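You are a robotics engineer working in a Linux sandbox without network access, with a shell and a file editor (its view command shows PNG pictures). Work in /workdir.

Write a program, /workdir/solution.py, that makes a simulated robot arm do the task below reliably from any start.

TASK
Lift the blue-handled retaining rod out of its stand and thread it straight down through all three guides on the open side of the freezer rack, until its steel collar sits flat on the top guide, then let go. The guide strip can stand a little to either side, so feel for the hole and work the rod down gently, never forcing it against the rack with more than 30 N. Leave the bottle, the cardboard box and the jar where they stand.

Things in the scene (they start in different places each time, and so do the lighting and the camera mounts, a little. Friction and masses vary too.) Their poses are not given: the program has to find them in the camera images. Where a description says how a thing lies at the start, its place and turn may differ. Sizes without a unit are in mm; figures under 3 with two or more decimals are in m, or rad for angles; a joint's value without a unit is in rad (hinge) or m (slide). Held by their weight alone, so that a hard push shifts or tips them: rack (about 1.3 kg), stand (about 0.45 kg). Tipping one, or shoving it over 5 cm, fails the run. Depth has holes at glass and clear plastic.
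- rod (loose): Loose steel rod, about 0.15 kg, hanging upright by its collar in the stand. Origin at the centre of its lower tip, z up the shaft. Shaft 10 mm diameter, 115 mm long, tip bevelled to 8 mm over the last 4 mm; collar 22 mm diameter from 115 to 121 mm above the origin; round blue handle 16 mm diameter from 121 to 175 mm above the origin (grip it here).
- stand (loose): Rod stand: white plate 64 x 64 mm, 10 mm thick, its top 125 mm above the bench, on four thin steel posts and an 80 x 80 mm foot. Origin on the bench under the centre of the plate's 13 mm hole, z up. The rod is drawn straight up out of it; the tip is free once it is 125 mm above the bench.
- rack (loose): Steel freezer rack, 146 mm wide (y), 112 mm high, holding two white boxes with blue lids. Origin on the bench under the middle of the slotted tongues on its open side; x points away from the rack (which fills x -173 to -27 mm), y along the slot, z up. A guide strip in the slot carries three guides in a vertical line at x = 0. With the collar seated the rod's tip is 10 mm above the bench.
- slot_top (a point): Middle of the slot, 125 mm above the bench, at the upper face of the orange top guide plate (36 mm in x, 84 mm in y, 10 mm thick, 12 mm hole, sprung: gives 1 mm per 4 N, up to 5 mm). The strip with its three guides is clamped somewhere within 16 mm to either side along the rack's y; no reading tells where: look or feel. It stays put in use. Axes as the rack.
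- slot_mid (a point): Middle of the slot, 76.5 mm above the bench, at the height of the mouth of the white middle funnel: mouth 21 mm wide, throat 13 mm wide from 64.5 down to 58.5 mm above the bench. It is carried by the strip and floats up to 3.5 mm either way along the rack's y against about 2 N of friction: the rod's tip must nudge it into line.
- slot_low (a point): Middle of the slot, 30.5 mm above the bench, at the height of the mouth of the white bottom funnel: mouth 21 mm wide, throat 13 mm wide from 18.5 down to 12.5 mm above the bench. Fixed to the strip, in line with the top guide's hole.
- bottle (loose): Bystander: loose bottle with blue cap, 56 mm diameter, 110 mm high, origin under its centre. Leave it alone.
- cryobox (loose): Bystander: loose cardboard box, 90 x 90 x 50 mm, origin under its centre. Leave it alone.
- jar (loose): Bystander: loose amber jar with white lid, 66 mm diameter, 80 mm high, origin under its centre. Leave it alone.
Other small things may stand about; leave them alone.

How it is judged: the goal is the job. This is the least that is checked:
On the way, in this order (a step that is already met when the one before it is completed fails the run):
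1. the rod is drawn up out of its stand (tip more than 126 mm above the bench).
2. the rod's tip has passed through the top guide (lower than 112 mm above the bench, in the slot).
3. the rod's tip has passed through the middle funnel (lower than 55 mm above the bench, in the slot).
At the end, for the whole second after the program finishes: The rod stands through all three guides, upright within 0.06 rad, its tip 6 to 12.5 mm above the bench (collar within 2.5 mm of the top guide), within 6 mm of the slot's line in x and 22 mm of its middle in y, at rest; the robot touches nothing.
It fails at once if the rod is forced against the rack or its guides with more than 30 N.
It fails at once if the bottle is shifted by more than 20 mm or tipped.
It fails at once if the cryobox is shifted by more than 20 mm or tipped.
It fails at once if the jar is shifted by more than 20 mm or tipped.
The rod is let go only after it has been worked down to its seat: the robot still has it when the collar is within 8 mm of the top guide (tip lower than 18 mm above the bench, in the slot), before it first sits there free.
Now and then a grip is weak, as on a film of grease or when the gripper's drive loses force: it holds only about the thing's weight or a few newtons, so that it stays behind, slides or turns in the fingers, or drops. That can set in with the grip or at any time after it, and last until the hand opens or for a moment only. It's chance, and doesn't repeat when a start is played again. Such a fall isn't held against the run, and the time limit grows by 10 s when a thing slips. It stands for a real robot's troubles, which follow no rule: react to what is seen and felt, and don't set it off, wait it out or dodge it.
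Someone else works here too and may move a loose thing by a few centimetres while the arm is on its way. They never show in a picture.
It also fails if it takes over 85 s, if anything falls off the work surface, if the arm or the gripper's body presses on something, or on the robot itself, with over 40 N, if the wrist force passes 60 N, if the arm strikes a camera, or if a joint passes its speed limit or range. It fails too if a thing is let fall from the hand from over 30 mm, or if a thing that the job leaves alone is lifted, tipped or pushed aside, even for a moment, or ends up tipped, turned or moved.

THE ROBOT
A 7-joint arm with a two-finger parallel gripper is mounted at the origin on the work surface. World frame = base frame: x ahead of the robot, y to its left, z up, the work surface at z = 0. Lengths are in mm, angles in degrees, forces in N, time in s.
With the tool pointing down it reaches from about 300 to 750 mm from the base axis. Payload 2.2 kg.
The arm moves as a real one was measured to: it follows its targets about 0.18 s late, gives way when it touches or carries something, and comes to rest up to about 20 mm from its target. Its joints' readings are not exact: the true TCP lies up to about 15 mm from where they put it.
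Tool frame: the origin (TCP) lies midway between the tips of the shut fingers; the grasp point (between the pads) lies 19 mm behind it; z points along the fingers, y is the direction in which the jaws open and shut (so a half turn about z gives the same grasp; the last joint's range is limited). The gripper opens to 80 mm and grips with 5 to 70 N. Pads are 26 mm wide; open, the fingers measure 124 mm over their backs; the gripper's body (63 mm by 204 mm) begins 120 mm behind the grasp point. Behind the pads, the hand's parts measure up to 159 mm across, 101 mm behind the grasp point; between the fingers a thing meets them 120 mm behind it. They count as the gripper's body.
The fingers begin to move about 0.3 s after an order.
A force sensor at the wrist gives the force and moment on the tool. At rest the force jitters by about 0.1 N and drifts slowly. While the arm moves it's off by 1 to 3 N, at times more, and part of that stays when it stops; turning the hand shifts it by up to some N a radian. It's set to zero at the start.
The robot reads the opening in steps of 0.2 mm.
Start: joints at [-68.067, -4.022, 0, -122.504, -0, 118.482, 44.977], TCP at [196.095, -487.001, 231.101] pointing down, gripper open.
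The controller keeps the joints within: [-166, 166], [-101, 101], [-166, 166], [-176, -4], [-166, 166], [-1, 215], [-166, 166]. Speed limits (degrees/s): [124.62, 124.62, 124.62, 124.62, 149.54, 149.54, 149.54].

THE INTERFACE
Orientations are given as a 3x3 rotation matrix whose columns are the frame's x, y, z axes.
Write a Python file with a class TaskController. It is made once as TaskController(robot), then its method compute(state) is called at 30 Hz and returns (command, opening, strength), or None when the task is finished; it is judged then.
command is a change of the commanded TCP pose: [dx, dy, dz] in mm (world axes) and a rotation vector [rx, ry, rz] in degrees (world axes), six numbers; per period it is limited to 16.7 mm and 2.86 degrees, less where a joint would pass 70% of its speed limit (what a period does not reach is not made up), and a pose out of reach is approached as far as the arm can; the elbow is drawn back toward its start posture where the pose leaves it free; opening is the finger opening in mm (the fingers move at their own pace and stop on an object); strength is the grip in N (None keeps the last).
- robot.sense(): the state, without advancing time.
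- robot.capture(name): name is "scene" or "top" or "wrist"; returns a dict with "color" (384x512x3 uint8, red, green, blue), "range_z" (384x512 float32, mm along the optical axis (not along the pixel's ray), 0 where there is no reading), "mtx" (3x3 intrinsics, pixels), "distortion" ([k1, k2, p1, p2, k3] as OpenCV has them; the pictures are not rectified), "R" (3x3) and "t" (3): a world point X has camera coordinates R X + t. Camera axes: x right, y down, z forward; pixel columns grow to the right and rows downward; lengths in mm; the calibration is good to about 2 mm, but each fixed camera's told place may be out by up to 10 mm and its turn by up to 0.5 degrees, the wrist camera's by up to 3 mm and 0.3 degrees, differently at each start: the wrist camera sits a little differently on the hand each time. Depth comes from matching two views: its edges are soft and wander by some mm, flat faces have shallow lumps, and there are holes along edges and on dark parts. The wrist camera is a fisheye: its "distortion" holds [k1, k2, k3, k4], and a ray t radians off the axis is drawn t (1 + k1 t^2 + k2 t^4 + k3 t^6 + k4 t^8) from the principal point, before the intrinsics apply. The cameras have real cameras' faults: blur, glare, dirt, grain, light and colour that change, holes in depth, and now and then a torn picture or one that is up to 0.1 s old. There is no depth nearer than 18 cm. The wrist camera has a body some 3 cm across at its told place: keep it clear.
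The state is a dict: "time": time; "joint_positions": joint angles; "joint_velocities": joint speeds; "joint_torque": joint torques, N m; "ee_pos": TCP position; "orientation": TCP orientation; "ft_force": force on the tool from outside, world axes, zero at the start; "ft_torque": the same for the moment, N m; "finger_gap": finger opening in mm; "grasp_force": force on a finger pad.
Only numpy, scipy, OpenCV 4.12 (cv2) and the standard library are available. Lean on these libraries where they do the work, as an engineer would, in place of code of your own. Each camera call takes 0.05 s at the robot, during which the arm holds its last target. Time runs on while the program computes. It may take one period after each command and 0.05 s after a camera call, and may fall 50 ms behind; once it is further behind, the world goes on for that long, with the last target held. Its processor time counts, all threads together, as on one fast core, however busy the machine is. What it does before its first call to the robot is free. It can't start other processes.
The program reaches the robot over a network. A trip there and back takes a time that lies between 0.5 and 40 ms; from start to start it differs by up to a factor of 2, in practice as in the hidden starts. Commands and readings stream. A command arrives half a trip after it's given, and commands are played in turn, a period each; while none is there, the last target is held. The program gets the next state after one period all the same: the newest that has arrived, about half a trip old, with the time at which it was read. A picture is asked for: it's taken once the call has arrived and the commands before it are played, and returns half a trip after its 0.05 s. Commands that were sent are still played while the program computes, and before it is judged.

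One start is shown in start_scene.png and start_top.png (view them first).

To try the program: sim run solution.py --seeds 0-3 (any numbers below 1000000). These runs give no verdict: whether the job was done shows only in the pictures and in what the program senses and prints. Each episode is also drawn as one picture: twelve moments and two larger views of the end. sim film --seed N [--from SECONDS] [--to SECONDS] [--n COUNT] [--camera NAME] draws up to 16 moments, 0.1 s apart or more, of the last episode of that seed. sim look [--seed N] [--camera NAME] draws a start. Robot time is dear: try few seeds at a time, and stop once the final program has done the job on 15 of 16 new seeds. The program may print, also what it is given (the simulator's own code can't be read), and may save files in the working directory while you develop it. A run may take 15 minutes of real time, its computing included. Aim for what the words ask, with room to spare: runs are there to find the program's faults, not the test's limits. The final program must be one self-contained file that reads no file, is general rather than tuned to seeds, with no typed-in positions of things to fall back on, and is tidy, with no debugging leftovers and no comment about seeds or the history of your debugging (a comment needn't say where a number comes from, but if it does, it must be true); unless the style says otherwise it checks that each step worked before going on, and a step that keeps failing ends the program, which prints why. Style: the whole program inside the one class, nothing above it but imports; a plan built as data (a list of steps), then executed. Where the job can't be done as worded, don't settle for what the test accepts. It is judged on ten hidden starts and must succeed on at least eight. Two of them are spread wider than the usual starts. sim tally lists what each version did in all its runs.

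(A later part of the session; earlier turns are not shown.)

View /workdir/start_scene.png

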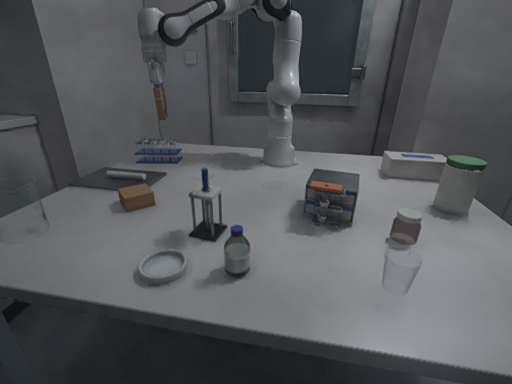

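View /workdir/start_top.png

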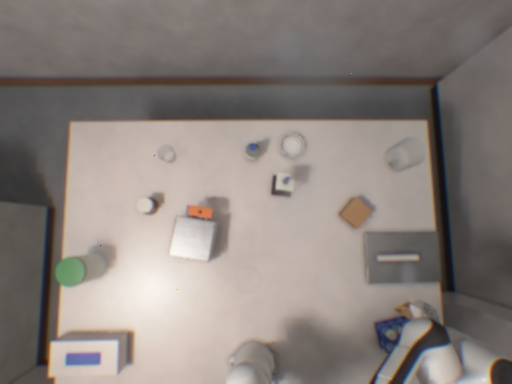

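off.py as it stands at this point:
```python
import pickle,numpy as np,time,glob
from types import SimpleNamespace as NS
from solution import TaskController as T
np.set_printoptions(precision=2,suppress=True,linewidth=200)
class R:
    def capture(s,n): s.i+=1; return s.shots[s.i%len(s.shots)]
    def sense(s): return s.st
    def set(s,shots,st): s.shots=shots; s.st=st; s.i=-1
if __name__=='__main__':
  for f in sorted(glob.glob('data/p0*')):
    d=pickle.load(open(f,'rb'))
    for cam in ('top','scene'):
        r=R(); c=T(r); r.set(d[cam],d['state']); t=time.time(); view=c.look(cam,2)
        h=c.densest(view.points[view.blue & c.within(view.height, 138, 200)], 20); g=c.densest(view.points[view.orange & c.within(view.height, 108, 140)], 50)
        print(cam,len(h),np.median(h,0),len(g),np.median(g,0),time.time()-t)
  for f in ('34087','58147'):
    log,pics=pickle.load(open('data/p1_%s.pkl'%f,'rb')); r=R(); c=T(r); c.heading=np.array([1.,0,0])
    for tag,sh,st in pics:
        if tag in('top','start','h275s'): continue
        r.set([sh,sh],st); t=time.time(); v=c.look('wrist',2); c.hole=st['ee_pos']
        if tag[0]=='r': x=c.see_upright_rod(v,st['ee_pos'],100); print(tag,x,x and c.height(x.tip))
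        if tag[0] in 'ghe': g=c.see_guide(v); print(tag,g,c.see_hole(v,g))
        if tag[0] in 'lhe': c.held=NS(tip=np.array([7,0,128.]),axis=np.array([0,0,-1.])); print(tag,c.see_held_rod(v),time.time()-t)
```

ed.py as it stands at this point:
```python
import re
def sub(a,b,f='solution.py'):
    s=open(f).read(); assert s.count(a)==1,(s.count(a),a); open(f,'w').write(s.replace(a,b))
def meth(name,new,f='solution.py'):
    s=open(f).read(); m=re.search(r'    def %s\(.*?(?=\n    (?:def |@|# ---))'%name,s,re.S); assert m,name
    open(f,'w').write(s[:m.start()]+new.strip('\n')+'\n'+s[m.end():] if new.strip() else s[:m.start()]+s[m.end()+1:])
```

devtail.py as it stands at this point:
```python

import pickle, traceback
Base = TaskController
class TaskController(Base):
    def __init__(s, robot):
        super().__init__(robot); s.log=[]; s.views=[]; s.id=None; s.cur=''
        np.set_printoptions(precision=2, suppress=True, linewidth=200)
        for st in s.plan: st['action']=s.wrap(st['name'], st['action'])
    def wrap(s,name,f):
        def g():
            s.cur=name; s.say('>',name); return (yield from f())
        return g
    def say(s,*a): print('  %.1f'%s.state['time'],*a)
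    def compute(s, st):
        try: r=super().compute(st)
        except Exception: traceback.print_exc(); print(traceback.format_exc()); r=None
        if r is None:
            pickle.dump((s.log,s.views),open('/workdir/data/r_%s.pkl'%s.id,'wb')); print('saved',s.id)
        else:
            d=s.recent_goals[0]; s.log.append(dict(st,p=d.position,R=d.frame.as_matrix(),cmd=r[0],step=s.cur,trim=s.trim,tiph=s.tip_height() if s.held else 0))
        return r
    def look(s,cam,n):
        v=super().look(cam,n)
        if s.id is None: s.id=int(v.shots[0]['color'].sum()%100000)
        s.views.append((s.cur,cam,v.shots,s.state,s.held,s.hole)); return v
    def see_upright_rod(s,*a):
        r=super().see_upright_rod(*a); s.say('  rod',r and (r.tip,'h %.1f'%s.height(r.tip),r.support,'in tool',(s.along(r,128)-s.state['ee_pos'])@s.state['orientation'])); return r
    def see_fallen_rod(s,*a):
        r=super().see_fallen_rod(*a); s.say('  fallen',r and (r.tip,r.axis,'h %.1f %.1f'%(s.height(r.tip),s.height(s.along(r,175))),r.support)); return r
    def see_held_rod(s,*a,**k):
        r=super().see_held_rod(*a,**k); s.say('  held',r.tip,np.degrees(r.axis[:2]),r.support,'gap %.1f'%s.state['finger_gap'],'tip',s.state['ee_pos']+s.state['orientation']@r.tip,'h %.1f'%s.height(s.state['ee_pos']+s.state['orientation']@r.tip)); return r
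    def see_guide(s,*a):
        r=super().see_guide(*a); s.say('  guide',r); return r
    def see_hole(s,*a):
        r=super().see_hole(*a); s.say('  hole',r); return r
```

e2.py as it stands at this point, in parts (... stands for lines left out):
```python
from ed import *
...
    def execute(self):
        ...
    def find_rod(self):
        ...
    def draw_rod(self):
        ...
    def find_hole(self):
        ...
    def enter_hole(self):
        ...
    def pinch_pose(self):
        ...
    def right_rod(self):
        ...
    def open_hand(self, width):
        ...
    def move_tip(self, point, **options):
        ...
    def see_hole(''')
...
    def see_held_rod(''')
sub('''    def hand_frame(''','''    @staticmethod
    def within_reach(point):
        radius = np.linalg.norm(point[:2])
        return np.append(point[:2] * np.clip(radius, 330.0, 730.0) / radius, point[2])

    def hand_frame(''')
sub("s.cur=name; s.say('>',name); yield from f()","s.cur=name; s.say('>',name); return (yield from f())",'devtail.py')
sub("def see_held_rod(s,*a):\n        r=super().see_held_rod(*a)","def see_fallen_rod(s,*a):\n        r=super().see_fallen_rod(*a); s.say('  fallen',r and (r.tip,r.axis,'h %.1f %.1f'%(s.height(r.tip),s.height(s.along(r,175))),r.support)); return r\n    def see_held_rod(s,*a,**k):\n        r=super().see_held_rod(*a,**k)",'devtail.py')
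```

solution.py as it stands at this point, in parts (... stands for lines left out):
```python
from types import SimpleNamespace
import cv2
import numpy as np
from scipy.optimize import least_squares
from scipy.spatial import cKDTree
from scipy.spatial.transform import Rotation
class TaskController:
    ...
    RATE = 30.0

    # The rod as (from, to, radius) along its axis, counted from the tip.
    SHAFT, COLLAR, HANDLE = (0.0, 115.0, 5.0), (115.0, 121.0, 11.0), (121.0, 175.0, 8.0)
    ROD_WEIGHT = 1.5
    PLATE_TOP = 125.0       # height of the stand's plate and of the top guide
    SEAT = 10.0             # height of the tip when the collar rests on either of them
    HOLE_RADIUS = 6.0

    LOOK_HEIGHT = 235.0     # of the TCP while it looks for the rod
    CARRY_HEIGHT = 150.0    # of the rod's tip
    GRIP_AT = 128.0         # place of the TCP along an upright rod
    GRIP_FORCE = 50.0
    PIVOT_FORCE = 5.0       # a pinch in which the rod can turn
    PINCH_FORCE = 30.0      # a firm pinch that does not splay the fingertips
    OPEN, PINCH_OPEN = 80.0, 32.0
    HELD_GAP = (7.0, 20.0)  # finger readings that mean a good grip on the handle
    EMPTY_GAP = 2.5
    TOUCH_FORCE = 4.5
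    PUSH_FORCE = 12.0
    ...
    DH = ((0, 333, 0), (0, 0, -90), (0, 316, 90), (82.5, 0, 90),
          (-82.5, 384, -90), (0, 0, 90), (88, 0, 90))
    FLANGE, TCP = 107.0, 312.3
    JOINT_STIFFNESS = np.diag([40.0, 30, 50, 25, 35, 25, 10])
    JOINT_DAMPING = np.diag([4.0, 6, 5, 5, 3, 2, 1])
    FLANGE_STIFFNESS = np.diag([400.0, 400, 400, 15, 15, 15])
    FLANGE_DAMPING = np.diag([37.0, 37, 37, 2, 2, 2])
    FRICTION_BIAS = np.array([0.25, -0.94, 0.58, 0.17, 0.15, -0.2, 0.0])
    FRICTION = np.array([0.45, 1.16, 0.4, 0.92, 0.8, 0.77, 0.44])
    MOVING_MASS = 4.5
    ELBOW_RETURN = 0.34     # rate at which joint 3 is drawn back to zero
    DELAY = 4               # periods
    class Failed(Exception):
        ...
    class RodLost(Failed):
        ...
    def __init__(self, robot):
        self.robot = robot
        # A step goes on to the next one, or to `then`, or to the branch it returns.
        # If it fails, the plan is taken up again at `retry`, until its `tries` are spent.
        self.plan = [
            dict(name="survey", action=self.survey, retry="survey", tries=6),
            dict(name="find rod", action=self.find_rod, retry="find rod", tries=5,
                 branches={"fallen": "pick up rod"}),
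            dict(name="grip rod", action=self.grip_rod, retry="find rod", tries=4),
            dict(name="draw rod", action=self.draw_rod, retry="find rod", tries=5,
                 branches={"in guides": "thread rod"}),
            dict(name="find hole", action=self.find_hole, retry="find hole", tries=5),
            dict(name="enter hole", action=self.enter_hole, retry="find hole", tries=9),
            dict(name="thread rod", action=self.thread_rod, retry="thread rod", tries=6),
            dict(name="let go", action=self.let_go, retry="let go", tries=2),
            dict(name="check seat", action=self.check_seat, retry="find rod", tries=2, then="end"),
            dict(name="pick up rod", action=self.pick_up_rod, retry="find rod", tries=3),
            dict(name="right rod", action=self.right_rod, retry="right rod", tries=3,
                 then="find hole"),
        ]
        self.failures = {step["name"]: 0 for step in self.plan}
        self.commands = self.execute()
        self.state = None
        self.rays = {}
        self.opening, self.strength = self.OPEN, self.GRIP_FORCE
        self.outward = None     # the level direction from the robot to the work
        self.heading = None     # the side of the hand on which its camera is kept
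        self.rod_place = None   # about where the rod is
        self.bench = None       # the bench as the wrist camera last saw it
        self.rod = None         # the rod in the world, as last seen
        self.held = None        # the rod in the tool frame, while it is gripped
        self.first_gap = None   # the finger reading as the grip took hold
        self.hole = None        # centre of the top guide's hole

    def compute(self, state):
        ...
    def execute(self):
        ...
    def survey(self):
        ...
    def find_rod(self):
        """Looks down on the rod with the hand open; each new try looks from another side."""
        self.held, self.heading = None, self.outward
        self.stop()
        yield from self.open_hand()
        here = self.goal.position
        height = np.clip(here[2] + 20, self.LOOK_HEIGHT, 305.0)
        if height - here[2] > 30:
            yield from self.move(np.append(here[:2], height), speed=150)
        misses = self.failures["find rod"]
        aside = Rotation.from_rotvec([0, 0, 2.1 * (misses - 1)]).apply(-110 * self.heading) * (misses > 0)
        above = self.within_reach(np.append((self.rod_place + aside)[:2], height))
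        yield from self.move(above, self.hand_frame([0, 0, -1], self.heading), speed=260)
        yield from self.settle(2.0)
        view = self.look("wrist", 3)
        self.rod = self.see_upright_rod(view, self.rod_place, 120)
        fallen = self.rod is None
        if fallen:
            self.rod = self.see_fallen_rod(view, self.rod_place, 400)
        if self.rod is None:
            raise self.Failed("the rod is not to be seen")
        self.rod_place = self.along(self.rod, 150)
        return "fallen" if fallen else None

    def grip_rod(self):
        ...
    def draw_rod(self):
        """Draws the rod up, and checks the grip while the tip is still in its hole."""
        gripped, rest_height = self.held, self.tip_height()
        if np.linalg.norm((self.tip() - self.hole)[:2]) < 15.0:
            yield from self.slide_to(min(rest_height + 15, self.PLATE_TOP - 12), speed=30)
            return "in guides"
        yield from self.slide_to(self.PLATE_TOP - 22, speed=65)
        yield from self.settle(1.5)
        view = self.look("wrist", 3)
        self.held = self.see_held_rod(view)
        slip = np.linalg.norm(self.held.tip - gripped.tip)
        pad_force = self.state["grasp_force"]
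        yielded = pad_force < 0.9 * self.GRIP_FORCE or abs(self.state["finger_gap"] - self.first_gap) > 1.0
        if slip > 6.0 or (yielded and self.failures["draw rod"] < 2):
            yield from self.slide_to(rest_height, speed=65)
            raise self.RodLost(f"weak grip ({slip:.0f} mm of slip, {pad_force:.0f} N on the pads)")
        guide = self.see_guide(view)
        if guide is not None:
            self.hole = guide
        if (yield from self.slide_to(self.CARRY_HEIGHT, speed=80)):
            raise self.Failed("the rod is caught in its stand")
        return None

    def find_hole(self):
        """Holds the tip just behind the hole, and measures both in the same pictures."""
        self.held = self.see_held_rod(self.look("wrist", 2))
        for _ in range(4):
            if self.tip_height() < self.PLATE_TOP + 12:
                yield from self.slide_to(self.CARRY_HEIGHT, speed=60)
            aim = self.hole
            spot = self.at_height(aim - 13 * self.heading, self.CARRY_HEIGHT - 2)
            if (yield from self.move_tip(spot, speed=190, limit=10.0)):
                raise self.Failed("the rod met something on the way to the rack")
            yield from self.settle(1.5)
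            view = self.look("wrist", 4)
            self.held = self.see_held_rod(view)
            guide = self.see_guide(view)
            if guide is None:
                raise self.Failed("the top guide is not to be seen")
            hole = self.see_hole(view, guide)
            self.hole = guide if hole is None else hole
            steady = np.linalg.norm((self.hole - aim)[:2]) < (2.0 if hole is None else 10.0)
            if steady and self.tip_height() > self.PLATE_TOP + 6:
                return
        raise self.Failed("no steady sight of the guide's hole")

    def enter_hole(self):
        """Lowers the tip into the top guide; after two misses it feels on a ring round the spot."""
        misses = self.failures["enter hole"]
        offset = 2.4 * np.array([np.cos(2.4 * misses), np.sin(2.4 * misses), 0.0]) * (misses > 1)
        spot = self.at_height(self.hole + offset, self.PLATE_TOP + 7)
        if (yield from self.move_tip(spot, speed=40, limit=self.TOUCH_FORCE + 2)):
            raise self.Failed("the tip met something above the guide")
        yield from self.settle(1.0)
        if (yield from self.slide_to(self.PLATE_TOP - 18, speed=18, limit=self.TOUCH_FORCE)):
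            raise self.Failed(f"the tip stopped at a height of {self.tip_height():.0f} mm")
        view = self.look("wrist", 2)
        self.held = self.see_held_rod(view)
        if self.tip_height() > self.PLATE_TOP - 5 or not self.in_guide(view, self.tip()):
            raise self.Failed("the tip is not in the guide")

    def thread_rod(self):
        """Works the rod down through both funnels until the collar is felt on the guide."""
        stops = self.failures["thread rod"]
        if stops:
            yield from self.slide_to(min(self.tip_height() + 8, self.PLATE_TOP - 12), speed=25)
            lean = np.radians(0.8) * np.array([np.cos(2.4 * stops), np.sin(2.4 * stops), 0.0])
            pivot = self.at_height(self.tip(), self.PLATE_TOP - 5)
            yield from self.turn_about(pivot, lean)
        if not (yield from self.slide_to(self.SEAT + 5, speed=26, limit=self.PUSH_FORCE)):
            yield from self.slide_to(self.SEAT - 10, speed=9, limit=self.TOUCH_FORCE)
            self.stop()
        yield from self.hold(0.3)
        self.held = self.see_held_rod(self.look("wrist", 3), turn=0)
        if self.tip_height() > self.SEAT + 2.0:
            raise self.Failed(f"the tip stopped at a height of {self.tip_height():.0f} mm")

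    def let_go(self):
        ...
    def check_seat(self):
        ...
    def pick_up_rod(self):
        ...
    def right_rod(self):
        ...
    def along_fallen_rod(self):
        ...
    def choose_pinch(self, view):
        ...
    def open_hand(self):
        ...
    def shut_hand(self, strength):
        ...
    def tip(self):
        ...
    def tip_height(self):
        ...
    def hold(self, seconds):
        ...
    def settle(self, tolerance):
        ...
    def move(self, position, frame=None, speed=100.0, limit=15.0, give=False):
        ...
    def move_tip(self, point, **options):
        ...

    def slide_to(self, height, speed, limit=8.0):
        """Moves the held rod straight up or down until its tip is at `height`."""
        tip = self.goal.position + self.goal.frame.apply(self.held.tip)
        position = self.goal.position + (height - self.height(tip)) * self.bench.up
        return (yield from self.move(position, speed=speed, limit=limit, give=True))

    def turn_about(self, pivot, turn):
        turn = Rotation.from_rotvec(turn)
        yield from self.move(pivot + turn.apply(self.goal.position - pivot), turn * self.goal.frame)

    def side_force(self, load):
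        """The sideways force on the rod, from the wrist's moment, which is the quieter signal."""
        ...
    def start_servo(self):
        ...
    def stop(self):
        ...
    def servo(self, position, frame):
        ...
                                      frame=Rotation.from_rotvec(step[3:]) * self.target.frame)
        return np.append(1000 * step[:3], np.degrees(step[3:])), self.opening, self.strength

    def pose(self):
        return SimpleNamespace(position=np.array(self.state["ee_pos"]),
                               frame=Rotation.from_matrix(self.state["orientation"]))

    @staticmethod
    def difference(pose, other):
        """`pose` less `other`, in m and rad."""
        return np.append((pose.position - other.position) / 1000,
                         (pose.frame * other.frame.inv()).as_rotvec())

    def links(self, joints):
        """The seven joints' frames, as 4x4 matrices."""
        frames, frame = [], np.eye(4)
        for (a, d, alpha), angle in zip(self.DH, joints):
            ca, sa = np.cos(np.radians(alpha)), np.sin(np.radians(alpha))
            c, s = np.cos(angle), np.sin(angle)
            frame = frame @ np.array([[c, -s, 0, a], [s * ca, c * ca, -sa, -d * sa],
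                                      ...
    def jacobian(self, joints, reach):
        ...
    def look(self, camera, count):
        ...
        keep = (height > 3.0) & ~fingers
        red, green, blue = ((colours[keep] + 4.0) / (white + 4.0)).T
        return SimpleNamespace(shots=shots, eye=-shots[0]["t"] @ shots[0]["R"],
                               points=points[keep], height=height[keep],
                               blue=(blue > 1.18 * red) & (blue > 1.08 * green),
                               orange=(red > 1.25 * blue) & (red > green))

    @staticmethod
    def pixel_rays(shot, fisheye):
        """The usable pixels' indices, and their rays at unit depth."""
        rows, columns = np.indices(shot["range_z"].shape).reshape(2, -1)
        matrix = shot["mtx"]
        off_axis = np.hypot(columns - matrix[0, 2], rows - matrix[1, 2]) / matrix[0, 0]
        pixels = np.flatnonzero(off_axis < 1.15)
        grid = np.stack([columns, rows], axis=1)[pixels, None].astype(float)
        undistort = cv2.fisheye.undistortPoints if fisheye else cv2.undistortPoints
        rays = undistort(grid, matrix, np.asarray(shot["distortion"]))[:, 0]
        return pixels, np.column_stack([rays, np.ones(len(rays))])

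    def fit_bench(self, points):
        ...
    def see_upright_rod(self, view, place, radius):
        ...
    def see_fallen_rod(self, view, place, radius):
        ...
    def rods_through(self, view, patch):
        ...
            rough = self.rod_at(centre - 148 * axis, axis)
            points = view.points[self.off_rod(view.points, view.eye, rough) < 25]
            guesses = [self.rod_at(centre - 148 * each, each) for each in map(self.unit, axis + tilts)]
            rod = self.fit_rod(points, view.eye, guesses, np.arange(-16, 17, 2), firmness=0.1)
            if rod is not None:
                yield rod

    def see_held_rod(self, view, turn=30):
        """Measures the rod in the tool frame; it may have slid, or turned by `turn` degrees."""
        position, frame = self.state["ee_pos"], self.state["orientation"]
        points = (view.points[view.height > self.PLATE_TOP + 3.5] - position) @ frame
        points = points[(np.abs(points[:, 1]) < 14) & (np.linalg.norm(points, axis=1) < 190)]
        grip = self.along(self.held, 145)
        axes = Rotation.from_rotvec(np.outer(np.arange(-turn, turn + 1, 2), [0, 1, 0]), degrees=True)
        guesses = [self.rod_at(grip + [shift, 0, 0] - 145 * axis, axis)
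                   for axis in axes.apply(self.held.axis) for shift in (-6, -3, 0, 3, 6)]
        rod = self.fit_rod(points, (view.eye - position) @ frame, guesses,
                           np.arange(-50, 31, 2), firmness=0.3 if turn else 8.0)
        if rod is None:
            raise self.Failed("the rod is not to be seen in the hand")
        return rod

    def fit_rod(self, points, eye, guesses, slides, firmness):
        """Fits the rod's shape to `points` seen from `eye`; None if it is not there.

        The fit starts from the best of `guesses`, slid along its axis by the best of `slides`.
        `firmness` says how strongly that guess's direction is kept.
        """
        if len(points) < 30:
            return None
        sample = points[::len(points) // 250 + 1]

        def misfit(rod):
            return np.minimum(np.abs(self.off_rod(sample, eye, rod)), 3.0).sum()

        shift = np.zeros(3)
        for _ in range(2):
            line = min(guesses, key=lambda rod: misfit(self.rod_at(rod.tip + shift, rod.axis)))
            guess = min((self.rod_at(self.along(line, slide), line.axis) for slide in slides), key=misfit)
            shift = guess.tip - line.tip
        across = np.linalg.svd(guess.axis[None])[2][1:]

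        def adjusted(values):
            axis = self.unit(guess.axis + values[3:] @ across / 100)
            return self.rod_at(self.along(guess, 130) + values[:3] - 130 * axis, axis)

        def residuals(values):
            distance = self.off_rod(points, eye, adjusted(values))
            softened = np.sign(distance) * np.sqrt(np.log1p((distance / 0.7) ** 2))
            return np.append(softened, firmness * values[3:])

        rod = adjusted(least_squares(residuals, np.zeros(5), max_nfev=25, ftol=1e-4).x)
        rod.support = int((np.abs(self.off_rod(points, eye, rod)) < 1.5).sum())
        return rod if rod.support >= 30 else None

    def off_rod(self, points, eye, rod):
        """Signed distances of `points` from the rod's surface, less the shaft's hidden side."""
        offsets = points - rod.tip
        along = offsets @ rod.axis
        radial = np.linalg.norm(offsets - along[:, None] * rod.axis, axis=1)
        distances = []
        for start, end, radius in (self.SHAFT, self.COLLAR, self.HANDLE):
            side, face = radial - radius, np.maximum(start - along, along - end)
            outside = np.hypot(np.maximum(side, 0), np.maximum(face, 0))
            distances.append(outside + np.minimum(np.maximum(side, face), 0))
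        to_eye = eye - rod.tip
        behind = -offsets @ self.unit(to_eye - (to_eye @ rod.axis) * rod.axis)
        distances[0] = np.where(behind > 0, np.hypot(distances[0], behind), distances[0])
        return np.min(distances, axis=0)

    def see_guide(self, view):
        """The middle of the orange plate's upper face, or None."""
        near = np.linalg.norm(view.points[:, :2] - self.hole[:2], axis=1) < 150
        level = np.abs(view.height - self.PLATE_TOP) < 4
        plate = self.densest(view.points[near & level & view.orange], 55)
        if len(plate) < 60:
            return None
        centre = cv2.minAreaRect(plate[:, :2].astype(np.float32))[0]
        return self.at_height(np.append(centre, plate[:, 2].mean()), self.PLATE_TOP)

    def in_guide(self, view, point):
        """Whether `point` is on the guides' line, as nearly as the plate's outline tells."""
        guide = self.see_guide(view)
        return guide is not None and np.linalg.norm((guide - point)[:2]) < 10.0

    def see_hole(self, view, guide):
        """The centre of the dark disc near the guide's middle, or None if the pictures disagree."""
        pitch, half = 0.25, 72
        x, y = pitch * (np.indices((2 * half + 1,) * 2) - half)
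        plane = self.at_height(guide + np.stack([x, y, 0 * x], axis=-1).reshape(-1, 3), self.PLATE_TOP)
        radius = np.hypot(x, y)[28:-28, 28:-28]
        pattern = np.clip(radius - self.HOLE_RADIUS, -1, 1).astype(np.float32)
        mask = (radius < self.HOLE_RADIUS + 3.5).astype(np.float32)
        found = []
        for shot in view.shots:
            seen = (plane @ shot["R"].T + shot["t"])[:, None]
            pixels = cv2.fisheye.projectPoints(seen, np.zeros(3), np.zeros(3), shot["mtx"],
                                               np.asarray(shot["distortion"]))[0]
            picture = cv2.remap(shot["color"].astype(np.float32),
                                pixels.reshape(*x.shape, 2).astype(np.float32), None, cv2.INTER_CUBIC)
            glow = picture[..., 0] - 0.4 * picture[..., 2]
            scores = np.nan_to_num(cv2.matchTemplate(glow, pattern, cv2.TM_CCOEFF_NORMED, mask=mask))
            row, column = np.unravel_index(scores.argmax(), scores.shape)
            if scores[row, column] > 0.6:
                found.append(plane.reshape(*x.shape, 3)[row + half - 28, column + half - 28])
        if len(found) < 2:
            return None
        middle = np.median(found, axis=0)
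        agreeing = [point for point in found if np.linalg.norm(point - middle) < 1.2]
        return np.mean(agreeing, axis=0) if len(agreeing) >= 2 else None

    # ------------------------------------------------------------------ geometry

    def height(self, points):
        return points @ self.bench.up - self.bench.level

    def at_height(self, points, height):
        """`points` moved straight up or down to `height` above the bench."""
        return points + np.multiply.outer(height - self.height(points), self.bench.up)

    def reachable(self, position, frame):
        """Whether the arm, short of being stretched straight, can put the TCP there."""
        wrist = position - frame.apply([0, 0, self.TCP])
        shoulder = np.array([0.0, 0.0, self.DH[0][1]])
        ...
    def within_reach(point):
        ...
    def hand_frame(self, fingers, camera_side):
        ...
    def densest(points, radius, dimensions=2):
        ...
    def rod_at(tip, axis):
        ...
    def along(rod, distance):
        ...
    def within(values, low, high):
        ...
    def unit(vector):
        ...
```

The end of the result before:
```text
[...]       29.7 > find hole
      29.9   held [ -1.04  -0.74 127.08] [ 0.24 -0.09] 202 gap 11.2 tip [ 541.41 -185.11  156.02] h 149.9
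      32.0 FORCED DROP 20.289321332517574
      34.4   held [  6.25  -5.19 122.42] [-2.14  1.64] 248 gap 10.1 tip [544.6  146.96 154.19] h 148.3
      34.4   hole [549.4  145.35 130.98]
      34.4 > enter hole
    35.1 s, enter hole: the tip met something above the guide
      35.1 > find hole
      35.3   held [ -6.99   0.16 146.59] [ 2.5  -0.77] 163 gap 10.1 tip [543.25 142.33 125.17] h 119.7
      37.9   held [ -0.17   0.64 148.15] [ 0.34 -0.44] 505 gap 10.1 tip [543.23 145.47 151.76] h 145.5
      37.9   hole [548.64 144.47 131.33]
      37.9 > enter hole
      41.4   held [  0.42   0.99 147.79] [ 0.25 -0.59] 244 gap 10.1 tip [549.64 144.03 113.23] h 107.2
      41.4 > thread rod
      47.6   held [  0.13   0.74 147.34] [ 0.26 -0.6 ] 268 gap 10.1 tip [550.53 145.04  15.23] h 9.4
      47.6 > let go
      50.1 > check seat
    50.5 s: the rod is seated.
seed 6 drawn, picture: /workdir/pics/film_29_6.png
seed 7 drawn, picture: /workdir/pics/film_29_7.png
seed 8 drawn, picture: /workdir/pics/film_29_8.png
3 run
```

```bash
cd /workdir; ls -la data/r_*; cat > off4.py <<'E'
from off import *
import cv2
ims=[]
for f in sorted(glob.glob('data/r_*')):
    try: log,views=pickle.load(open(f,'rb'))
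    except Exception: continue
    for step,cam,shots,st,held,hole in views:
        if step=='find hole' and len(shots)==4:
            r=R(); c=T(r); r.set(shots,st); v=c.look(cam,4); c.hole=hole; g=c.see_guide(v); h=c.see_hole(v,g)
            x,y=-0.33*(np.indices((300,300))-150); pl=c.at_height(g+np.stack([x,y,0*x],-1).reshape(-1,3),125); s=shots[0]
            px=cv2.fisheye.projectPoints((pl@s['R'].T+s['t'])[:,None],np.zeros(3),np.zeros(3),s['mtx'],s['distortion'])[0].reshape(300,300,2).astype(np.float32)
            im=cv2.remap(np.mean([s['color'] for s in shots],0).astype(np.uint8),px,None,cv2.INTER_CUBIC)[...,::-1].copy()
            if h is not None: cv2.circle(im,(int(150-(h-g)[1]/.33),int(150-(h-g)[0]/.33)),18,(0,255,0))
            cv2.putText(im,'%s %s'%(f[7:12],None if h is None else (h-g)[:2].round(1)),(5,15),0,.5,(0,0,255)); ims.append(im)
ims=ims[:20]
while len(ims)%5: ims.append(ims[0]*0)
cv2.imwrite('m.png',np.vstack([np.hstack(ims[i:i+5]) for i in range(0,len(ims),5)]))
E
OMP_NUM_THREADS=1 python3 off4.py; sim film --seed 7 --from 15 --to 21 --n 8 --camera wrist
```

View /workdir/m.png

View /workdir/pics/film_29_7.png

```text
-rw-r--r-- 1 agent agent 67108864 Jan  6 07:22 data/r_18482.pkl
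-rw-r--r-- 1 agent agent 67108864 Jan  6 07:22 data/r_30015.pkl
-rw-r--r-- 1 agent agent 52168679 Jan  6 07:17 data/r_34316.pkl
-rw-r--r-- 1 agent agent 43549942 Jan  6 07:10 data/r_50551.pkl
-rw-r--r-- 1 agent agent 57465748 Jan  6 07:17 data/r_75445.pkl
-rw-r--r-- 1 agent agent 64817337 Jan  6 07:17 data/r_80443.pkl
-rw-r--r-- 1 agent agent 67108864 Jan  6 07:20 data/r_84569.pkl
-rw-r--r-- 1 agent agent 44902499 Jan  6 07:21 data/r_85507.pkl
-rw-r--r-- 1 agent agent 42127208 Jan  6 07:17 data/r_86772.pkl
-rw-r--r-- 1 agent agent 67108864 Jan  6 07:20 data/r_95587.pkl
picture: /workdir/pics/part_1_7.png
```

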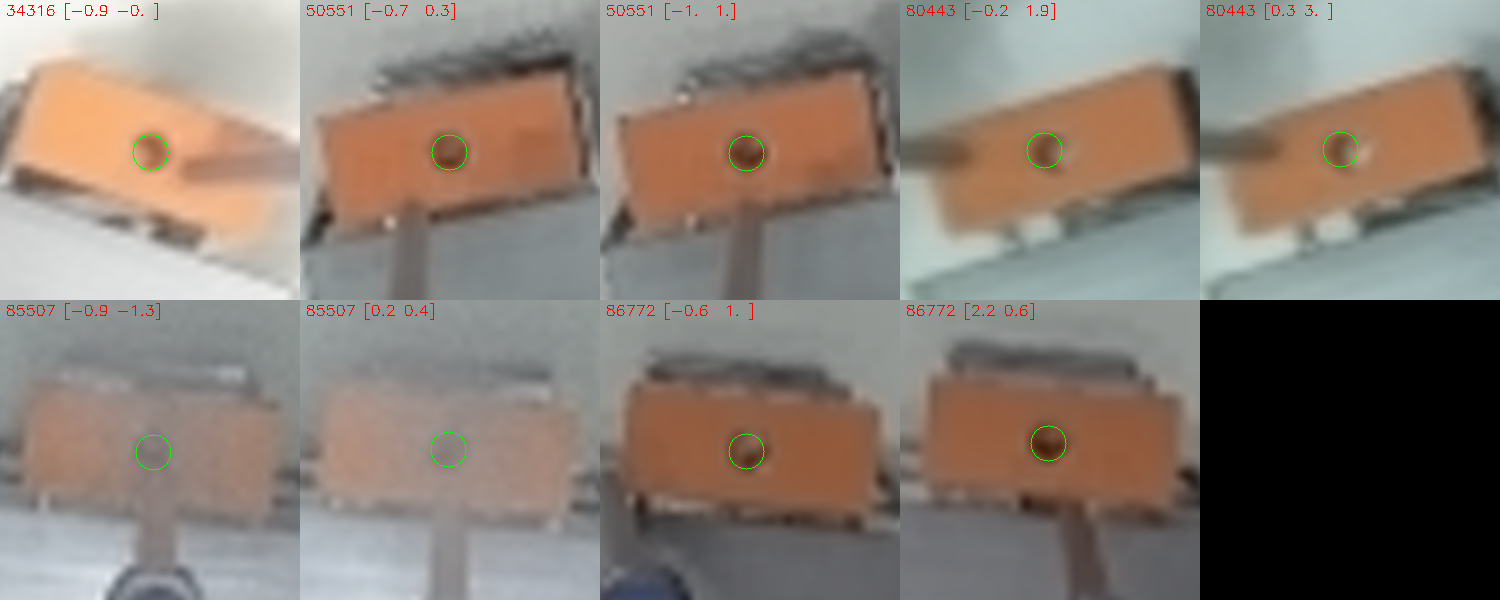

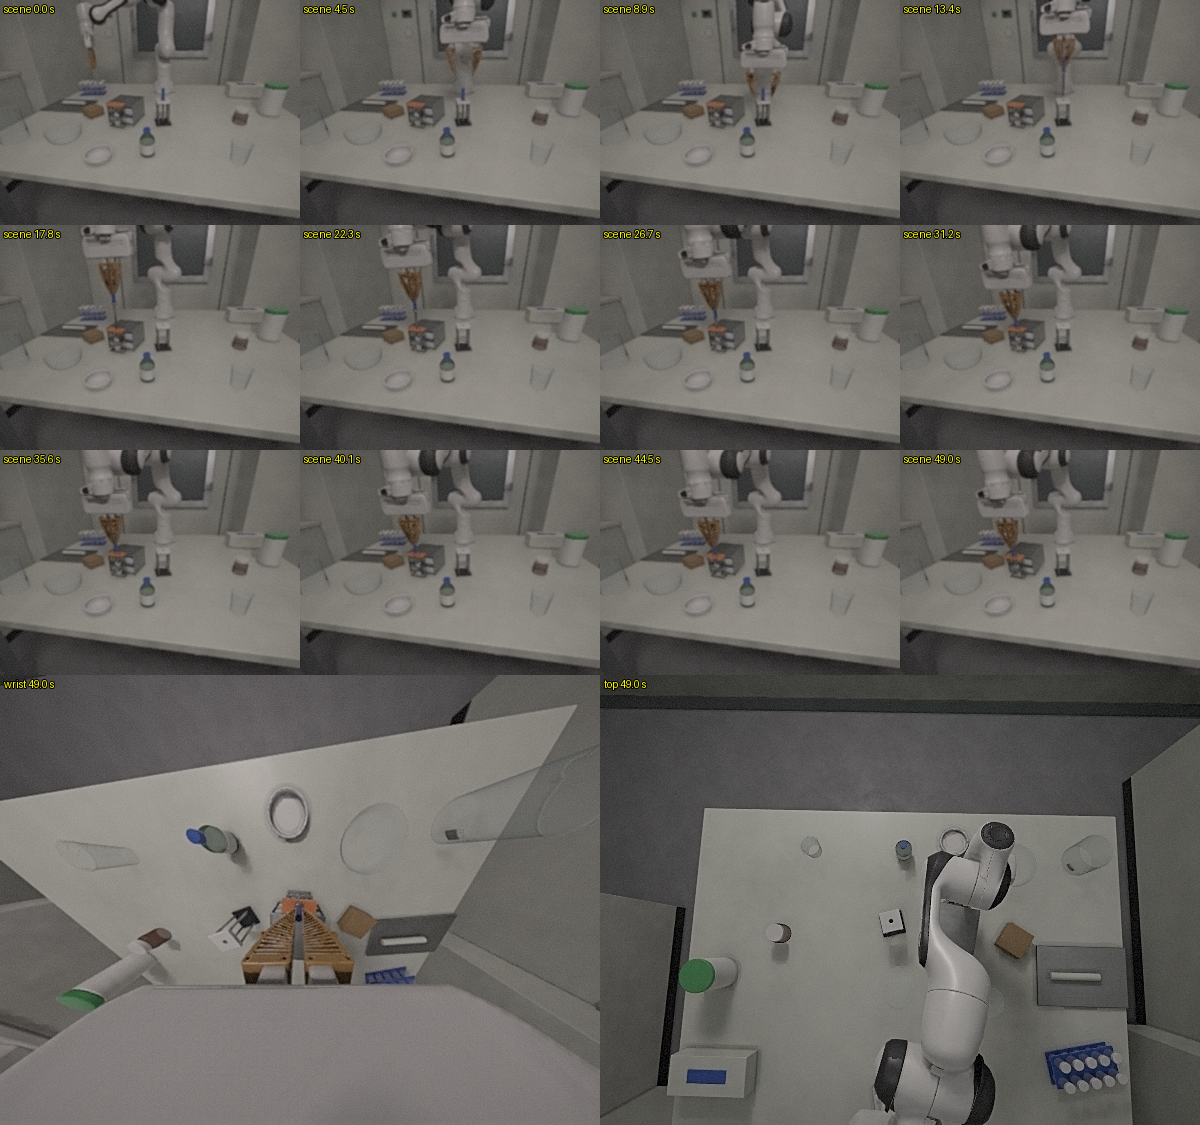

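```bash
cd /workdir; cat > e5.py <<'E'
from ed import *
sub("    HOLE_RADIUS = 6.0\n","    GUIDE_SIZE = np.array([84.0, 36.0])\n    HOLE_RADIUS = 6.0\n")
meth('see_guide','''
    def see_guide(self, view):
        """The middle of the top guide's face, from its outline and hole in depth; or None."""
        level = np.abs(view.height - self.PLATE_TOP) < 4
        near = np.linalg.norm(view.points[:, :2] - self.hole[:2], axis=1) < 150
        orange = self.densest(view.points[level & near & view.orange], 55)
        centre = (orange.mean(axis=0) if len(orange) > 30 else self.hole)[:2]
        for _ in range(3):
            plate = view.points[level & (np.linalg.norm(view.points[:, :2] - centre, axis=1) < 52), :2]
            if len(plate) < 60:
                return None
            centre = plate.mean(axis=0)
        length = np.linalg.eigh(np.cov(plate.T))[1][:, 1]
        grid = self.plate_grid(np.append(centre, self.PLATE_TOP), 56, 1.5)
        rise = np.array([self.plan_view(shot, grid)[1] for shot in view.shots])
        seen = (rise < 4).sum(axis=0)
        on_plate = (np.abs(rise) < 3).sum(axis=0)[seen > 0] / seen[seen > 0]
        places = grid[seen > 0][:, :2]

        def residuals(values):
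            cos, sin = np.cos(values[2] / 40), np.sin(values[2] / 40)
            local = (places - values[:2]) @ np.array([[cos, -sin], [sin, cos]])
            inside = np.minimum((self.GUIDE_SIZE / 2 - np.abs(local)).min(axis=1),
                                np.linalg.norm(local, axis=1) - self.HOLE_RADIUS)
            return 0.5 + 0.5 * np.tanh(inside / 2) - on_plate

        fit = least_squares(residuals, np.append(centre, 40 * np.arctan2(length[1], length[0])),
                            x_scale=1.0, max_nfev=20)
        if (np.abs(fit.fun) > 0.5).sum() > 0.3 * on_plate.sum():
            return None
        return self.at_height(np.append(fit.x[:2], grid[..., 2].mean()), self.PLATE_TOP)
''')
meth('see_hole','''
    def see_hole(self, view, guide):
        """The hole's centre: midway between `guide` and the dark disc seen near it, if any."""
        pitch = 0.25
        grid = self.plate_grid(guide, 13.0, pitch)
        margin = int(3.0 / pitch)
        radius = np.linalg.norm(grid - guide, axis=2)[margin:-margin, margin:-margin]
        pattern = np.clip(radius - self.HOLE_RADIUS, -1, 1).astype(np.float32)
        mask = (radius < self.HOLE_RADIUS + 3.5).astype(np.float32)
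        picture = np.median([self.plan_view(shot, grid)[0] for shot in view.shots], axis=0)
        glow = (picture[..., 0] - 0.4 * picture[..., 2]).astype(np.float32)
        scores = np.nan_to_num(cv2.matchTemplate(glow, pattern, cv2.TM_CCOEFF_NORMED, mask=mask))
        row, column = np.unravel_index(scores.argmax(), scores.shape)
        disc = grid[row + len(pattern) // 2, column + len(pattern) // 2]
        if scores[row, column] < 0.6 or np.linalg.norm(disc - guide) > 2.5:
            return guide
        return (disc + guide) / 2

    def plate_grid(self, centre, reach, pitch):
        """A square grid of points at the plates' height, out to `reach` from `centre`."""
        half = round(reach / pitch)
        x, y = pitch * (np.indices((2 * half + 1,) * 2) - half)
        return self.at_height(centre + np.stack([x, y, 0 * x], axis=-1), self.PLATE_TOP)

    @staticmethod
    def plan_view(shot, grid):
        """A wrist picture's colours at the grid's points, and how much nearer its depth is."""
        seen = grid @ shot["R"].T + shot["t"]
        pixels = cv2.fisheye.projectPoints(seen.reshape(-1, 1, 3), np.zeros(3), np.zeros(3),
                                           shot["mtx"], np.asarray(shot["distortion"]))[0]
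        pixels = pixels.reshape(*grid.shape[:2], 2).astype(np.float32)
        colours = cv2.remap(shot["color"].astype(np.float32), pixels, None, cv2.INTER_CUBIC)
        return colours, seen[..., 2] - cv2.remap(shot["range_z"], pixels, None, cv2.INTER_NEAREST)
''')
sub('''            hole = self.see_hole(view, guide)
            self.hole = guide if hole is None else hole
            steady = np.linalg.norm((self.hole - aim)[:2]) < (2.0 if hole is None else 10.0)
            if steady and''','''            self.hole = self.see_hole(view, guide)
            moved = self.hole - aim
            in_plain_sight = np.linalg.norm(moved[:2]) < 10.0 and moved @ self.heading > -4.0
            if in_plain_sight and''')
sub("aim - 13 * self.heading","aim - 14 * self.heading")
sub('''        return guide is not None and np.linalg.norm((guide - point)[:2]) < 10.0''','''        return guide is not None and np.linalg.norm(self.at_height(point, self.PLATE_TOP) - guide) < 9.0''')
sub(", as nearly as the plate's outline tells.",".")
meth('see_held_rod','''
    def see_held_rod(self, view, turn=30):
        """Measures the rod in the tool frame; it may have slid, or turned by `turn` degrees."""
        position, frame = self.state["ee_pos"], self.state["orientation"]
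        points = (view.points[view.height > self.PLATE_TOP + 3.5] - position) @ frame
        points = points[(np.abs(points[:, 1]) < 14) & (np.linalg.norm(points, axis=1) < 190)]
        middle = self.along(self.held, -self.held.tip @ self.held.axis)
        axes = Rotation.from_rotvec(np.outer(np.arange(-turn, turn + 1, 2), [0, 1, 0]), degrees=True)
        guesses = [self.rod_at(middle + [shift, 0, 0] - self.HANDLE[1] * axis, axis)
                   for axis in axes.apply(self.held.axis) for shift in (-6, -3, 0, 3, 6)]
        rod = self.fit_rod(points, (view.eye - position) @ frame, guesses,
                           np.arange(0, 60, 2), firmness=0.3 if turn else 8.0)
        if rod is None or rod.support < 0.6 * len(points):
            raise self.Failed("the rod is not seen clearly in the hand")
        return rod
''')
s=open('solution.py').read()
a=s.index('        sample = points[::len(points) // 250'); b=s.index('        across = np.linalg.svd')
s=s[:a]+'''        sample = points[::len(points) // 200 + 1]
        misfits = np.array([np.minimum(np.abs(self.off_rod(sample, eye, rod, slides[:, None])), 3).sum(axis=1)
                            for rod in guesses])
        line, slide = np.unravel_index(misfits.argmin(), misfits.shape)
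        guess = self.rod_at(self.along(guesses[line], slides[slide]), guesses[line].axis)
'''+s[b:]
open('solution.py','w').write(s)
sub("def off_rod(self, points, eye, rod):","def off_rod(self, points, eye, rod, slide=0.0):")
sub("np.maximum(start - along, along - end)","np.maximum(start + slide - along, along - end - slide)")
sub("less the shaft's hidden side.","less the shaft's hidden side.")
meth('turn_about','')
meth('move_tip','''
    def move_tip(self, point, lean=0.0, **options):
        """Brings the held rod's tip to `point`, with the rod upright but for the vector `lean`."""
        axis = self.unit(self.bench.up + lean)
        frame = Rotation.align_vectors([axis, np.cross(self.heading, axis)], [self.held.axis, [0, 1, 0]],
                                       weights=[np.inf, 1])[0]
        return (yield from self.move(point - frame.apply(self.held.tip), frame, **options))
''')
sub('''            yield from self.slide_to(min(self.tip_height() + 8, self.PLATE_TOP - 12), speed=25)
            lean = np.radians(0.8) * np.array([np.cos(2.4 * stops), np.sin(2.4 * stops), 0.0])
            pivot = self.at_height(self.tip(), self.PLATE_TOP - 5)
            yield from self.turn_about(pivot, lean)
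''','''            height = min(self.tip_height() + 10, self.PLATE_TOP - 12)
            yield from self.slide_to(height, speed=25)
            lean = np.radians(0.8) * self.spoke(stops)
            tip = self.at_height(self.hole, height) - (self.PLATE_TOP - height) * lean
            yield from self.move_tip(tip, lean, speed=10, limit=self.TOUCH_FORCE)
''')
sub("offset = 2.4 * np.array([np.cos(2.4 * misses), np.sin(2.4 * misses), 0.0]) * (misses > 1)","offset = 2.4 * self.spoke(misses) * (misses > 1)")
sub("aside = Rotation.from_rotvec([0, 0, 2.1 * (misses - 1)]).apply(-110 * self.heading) * (misses > 0)","aside = 110 * self.spoke(misses) * (misses > 0)")
sub('''    @staticmethod
    def rod_at(''','''    @staticmethod
    def spoke(number):
        """Level directions for successive tries, a golden angle apart."""
        return np.array([np.cos(2.4 * number), np.sin(2.4 * number), 0.0])

    @staticmethod
    def rod_at(''')
sub("pickle.dump((s.log,s.views),open('/workdir/data/r_%s.pkl'%s.id,'wb'))","s.save()",'devtail.py')
sub("    def say(","""    def save(s):
        pickle.dump((s.log,len(s.views)),open('/workdir/data/n_%s.pkl'%s.id,'wb'))
        for i,v in enumerate(s.views): pickle.dump(v,open('/workdir/data/v_%s_%d.pkl'%(s.id,i),'wb'))
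    def say(""",'devtail.py')
E
python3 e5.py
cat >> off.py <<'E'
def load(f):
    log,v=pickle.load(open(f,'rb'))
    if isinstance(v,int): v=[pickle.load(open(f.replace('n_','v_')[:-4]+'_%d.pkl'%i,'rb')) for i in range(v)]
    return log,v
E
rm data/r_{18482,30015,84569,95587}.pkl
cat > off5.py <<'E'
from off import *
import sys
for f in sorted(glob.glob(sys.argv[1])):
    log,views=load(f)
    for step,cam,shots,st,held,hole in views:
        if cam!='wrist' or step in('find rod','grip rod','pick up rod'): continue
        r=R(); c=T(r); r.set(shots,st); v=c.look(cam,len(shots)); c.hole=hole; t=time.time(); g=c.see_guide(v); out=[f[7:12],step,round(st['time'],1),g,round(time.time()-t,2)]
        if g is not None and len(shots)==4: out+=['disc-g',2*(c.see_hole(v,g)-g)[:2]]
        if held:
            c.held=held; fr=c.fit_rod
            def gg(p,*a,**k):
                x=fr(p,*a,**k); out.append(x and (x.tip,round(x.support/len(p),2))); return x
            c.fit_rod=gg; t=time.time()
            try: c.see_held_rod(v,turn={'thread rod':0,'right rod':50}.get(step,30))
            except c.Failed: out.append('FAIL')
            out.append(round(time.time()-t,2))
        print(*out)
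E
OMP_NUM_THREADS=1 python3 off5.py 'data/r_*'
```

```text
34316 draw rod 11.6 [606.53 191.21 128.14] 0.04 (array([ -0.51,   0.59, 127.46]), 0.86) 0.1
34316 right rod 32.9 [610.06 194.72 129.9 ] 0.03 (array([ 44.64,   0.25, 151.75]), 0.91) 0.16
34316 find hole 33.1 [609.67 194.94 129.85] 0.04 (array([ 44.22,   0.01, 151.62]), 0.91) 0.09
34316 find hole 35.5 [610.89 199.75 133.28] 0.03 disc-g [-0.25 -0.5 ] (array([ 45.4 ,   0.32, 151.08]), 0.86) 0.09
34316 enter hole 38.6 [610.62 200.36 133.28] 0.03 (array([ 46.31,   0.35, 151.28]), 0.92) 0.09
34316 thread rod 44.6 [609.63 202.91 132.89] 0.05 (array([ 46.68,   0.38, 150.82]), 0.92) 0.02
34316 check seat 47.5 [610.61 201.41 133.4 ] 0.05
50551 draw rod 13.6 [ 542.83 -190.83  133.35] 0.03 (array([  0.95,   0.42, 128.33]), 0.85) 0.09
50551 find hole 18.6 [ 541.38 -199.21  132.98] 0.03 disc-g [-0.75 -0.  ] (array([  0.44,   0.96, 128.34]), 0.77) 0.1
50551 find hole 20.8 [ 541.75 -199.84  132.83] 0.04 disc-g [-1.25  0.75] (array([  0.72,   1.05, 128.31]), 0.8) 0.1
50551 enter hole 24.8 [ 541.41 -198.38  132.51] 0.03 (array([  0.41,   0.82, 127.9 ]), 0.85) 0.07
50551 thread rod 31.2 [ 541.38 -196.58  131.93] 0.02 (array([  0.19,   0.58, 127.82]), 0.69) 0.0
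50551 check seat 34.1 [ 541.5  -198.29  132.38] 0.03
75445 draw rod 11.3 [612.68  95.17 128.47] 0.03 (array([ -0.67,   0.9 , 128.02]), 0.88) 0.1
80443 draw rod 12.7 [ 640.1  -104.42  132.03] 0.04 (array([ -0.4 ,  -2.2 , 128.04]), 0.87) 0.1
80443 right rod 35.0 [ 646.15 -108.4   131.81] 0.04 (array([ 62.69,  -1.59, 136.54]), 0.9) 0.15
80443 find hole 35.3 [ 646.09 -108.47  131.82] 0.03 (array([ 62.66,  -1.61, 136.56]), 0.9) 0.1
80443 find hole 37.9 [ 642.44 -111.51  129.05] 0.02 disc-g [0. 0.] (array([ 63.79,  -1.69, 136.34]), 0.89) 0.06
80443 find hole 41.4 [ 642.17 -111.45  128.6 ] 0.03 (array([ 62.35,  -0.64, 136.34]), 0.89) 0.05
80443 find hole 44.5 [ 642.53 -111.65  128.91] 0.03 disc-g [0. 0.] (array([ 63.51,  -1.76, 136.28]), 0.9) 0.06
80443 enter hole 48.9 [ 642.47 -110.95  128.85] 0.02 (array([ 63.68,  -1.25, 136.43]), 0.89) 0.05
80443 thread rod 55.0 [ 642.07 -110.08  129.01] 0.04 (array([ 63.66,  -1.2 , 136.  ]), 0.93) 0.01
80443 check seat 58.1 [ 642.29 -111.14  128.13] 0.03
85507 draw rod 12.2 [590.63 117.56 129.78] 0.02 (array([  0.22,  -0.03, 128.53]), 0.86) 0.05
85507 find hole 13.6 [591.1  117.51 129.8 ] 0.02 (array([  0.18,   0.78, 128.22]), 0.84) 0.04
85507 find hole 17.8 [591.73 122.5  133.46] 0.03 disc-g [-2.  -1.5] (array([  2.86,   1.46, 151.91]), 0.86) 0.06
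85507 find hole 21.1 [592.25 121.76 133.69] 0.03 disc-g [-1.   -0.75] (array([  2.57,   1.62, 151.93]), 0.88) 0.05
85507 enter hole 24.7 [591.53 122.83 133.45] 0.02 (array([  2.83,   1.8 , 151.88]), 0.88) 0.05
85507 thread rod 30.8 [590.28 122.48 133.07] 0.02 (array([  2.95,   1.85, 151.31]), 0.89) 0.01
85507 check seat 33.8 [591.12 121.88 133.32] 0.03
86772 draw rod 12.3 [472.27 -81.63 130.62] 0.03 (array([ -0.4 ,   0.08, 128.66]), 0.86) 0.08
86772 find hole 16.9 [ 474.2  -111.75  130.17] 0.03 disc-g [-1.75  0.75] (array([  4.29, -19.78, 156.51]), 0.87) 0.06
86772 find hole 20.2 [ 474.15 -112.5   130.39] 0.02 disc-g [-0.25  1.25] (array([  0.99, -13.86, 156.44]), 0.88) 0.06
86772 enter hole 23.8 [ 473.92 -111.39  130.22] 0.02 (array([  0.1 , -12.39, 157.17]), 0.83) 0.05
86772 thread rod 29.7 [ 473.8  -110.39  130.13] 0.02 (array([  0.25, -13.17, 156.69]), 0.89) 0.01
86772 check seat 32.6 [ 473.94 -111.11  130.25] 0.02
```

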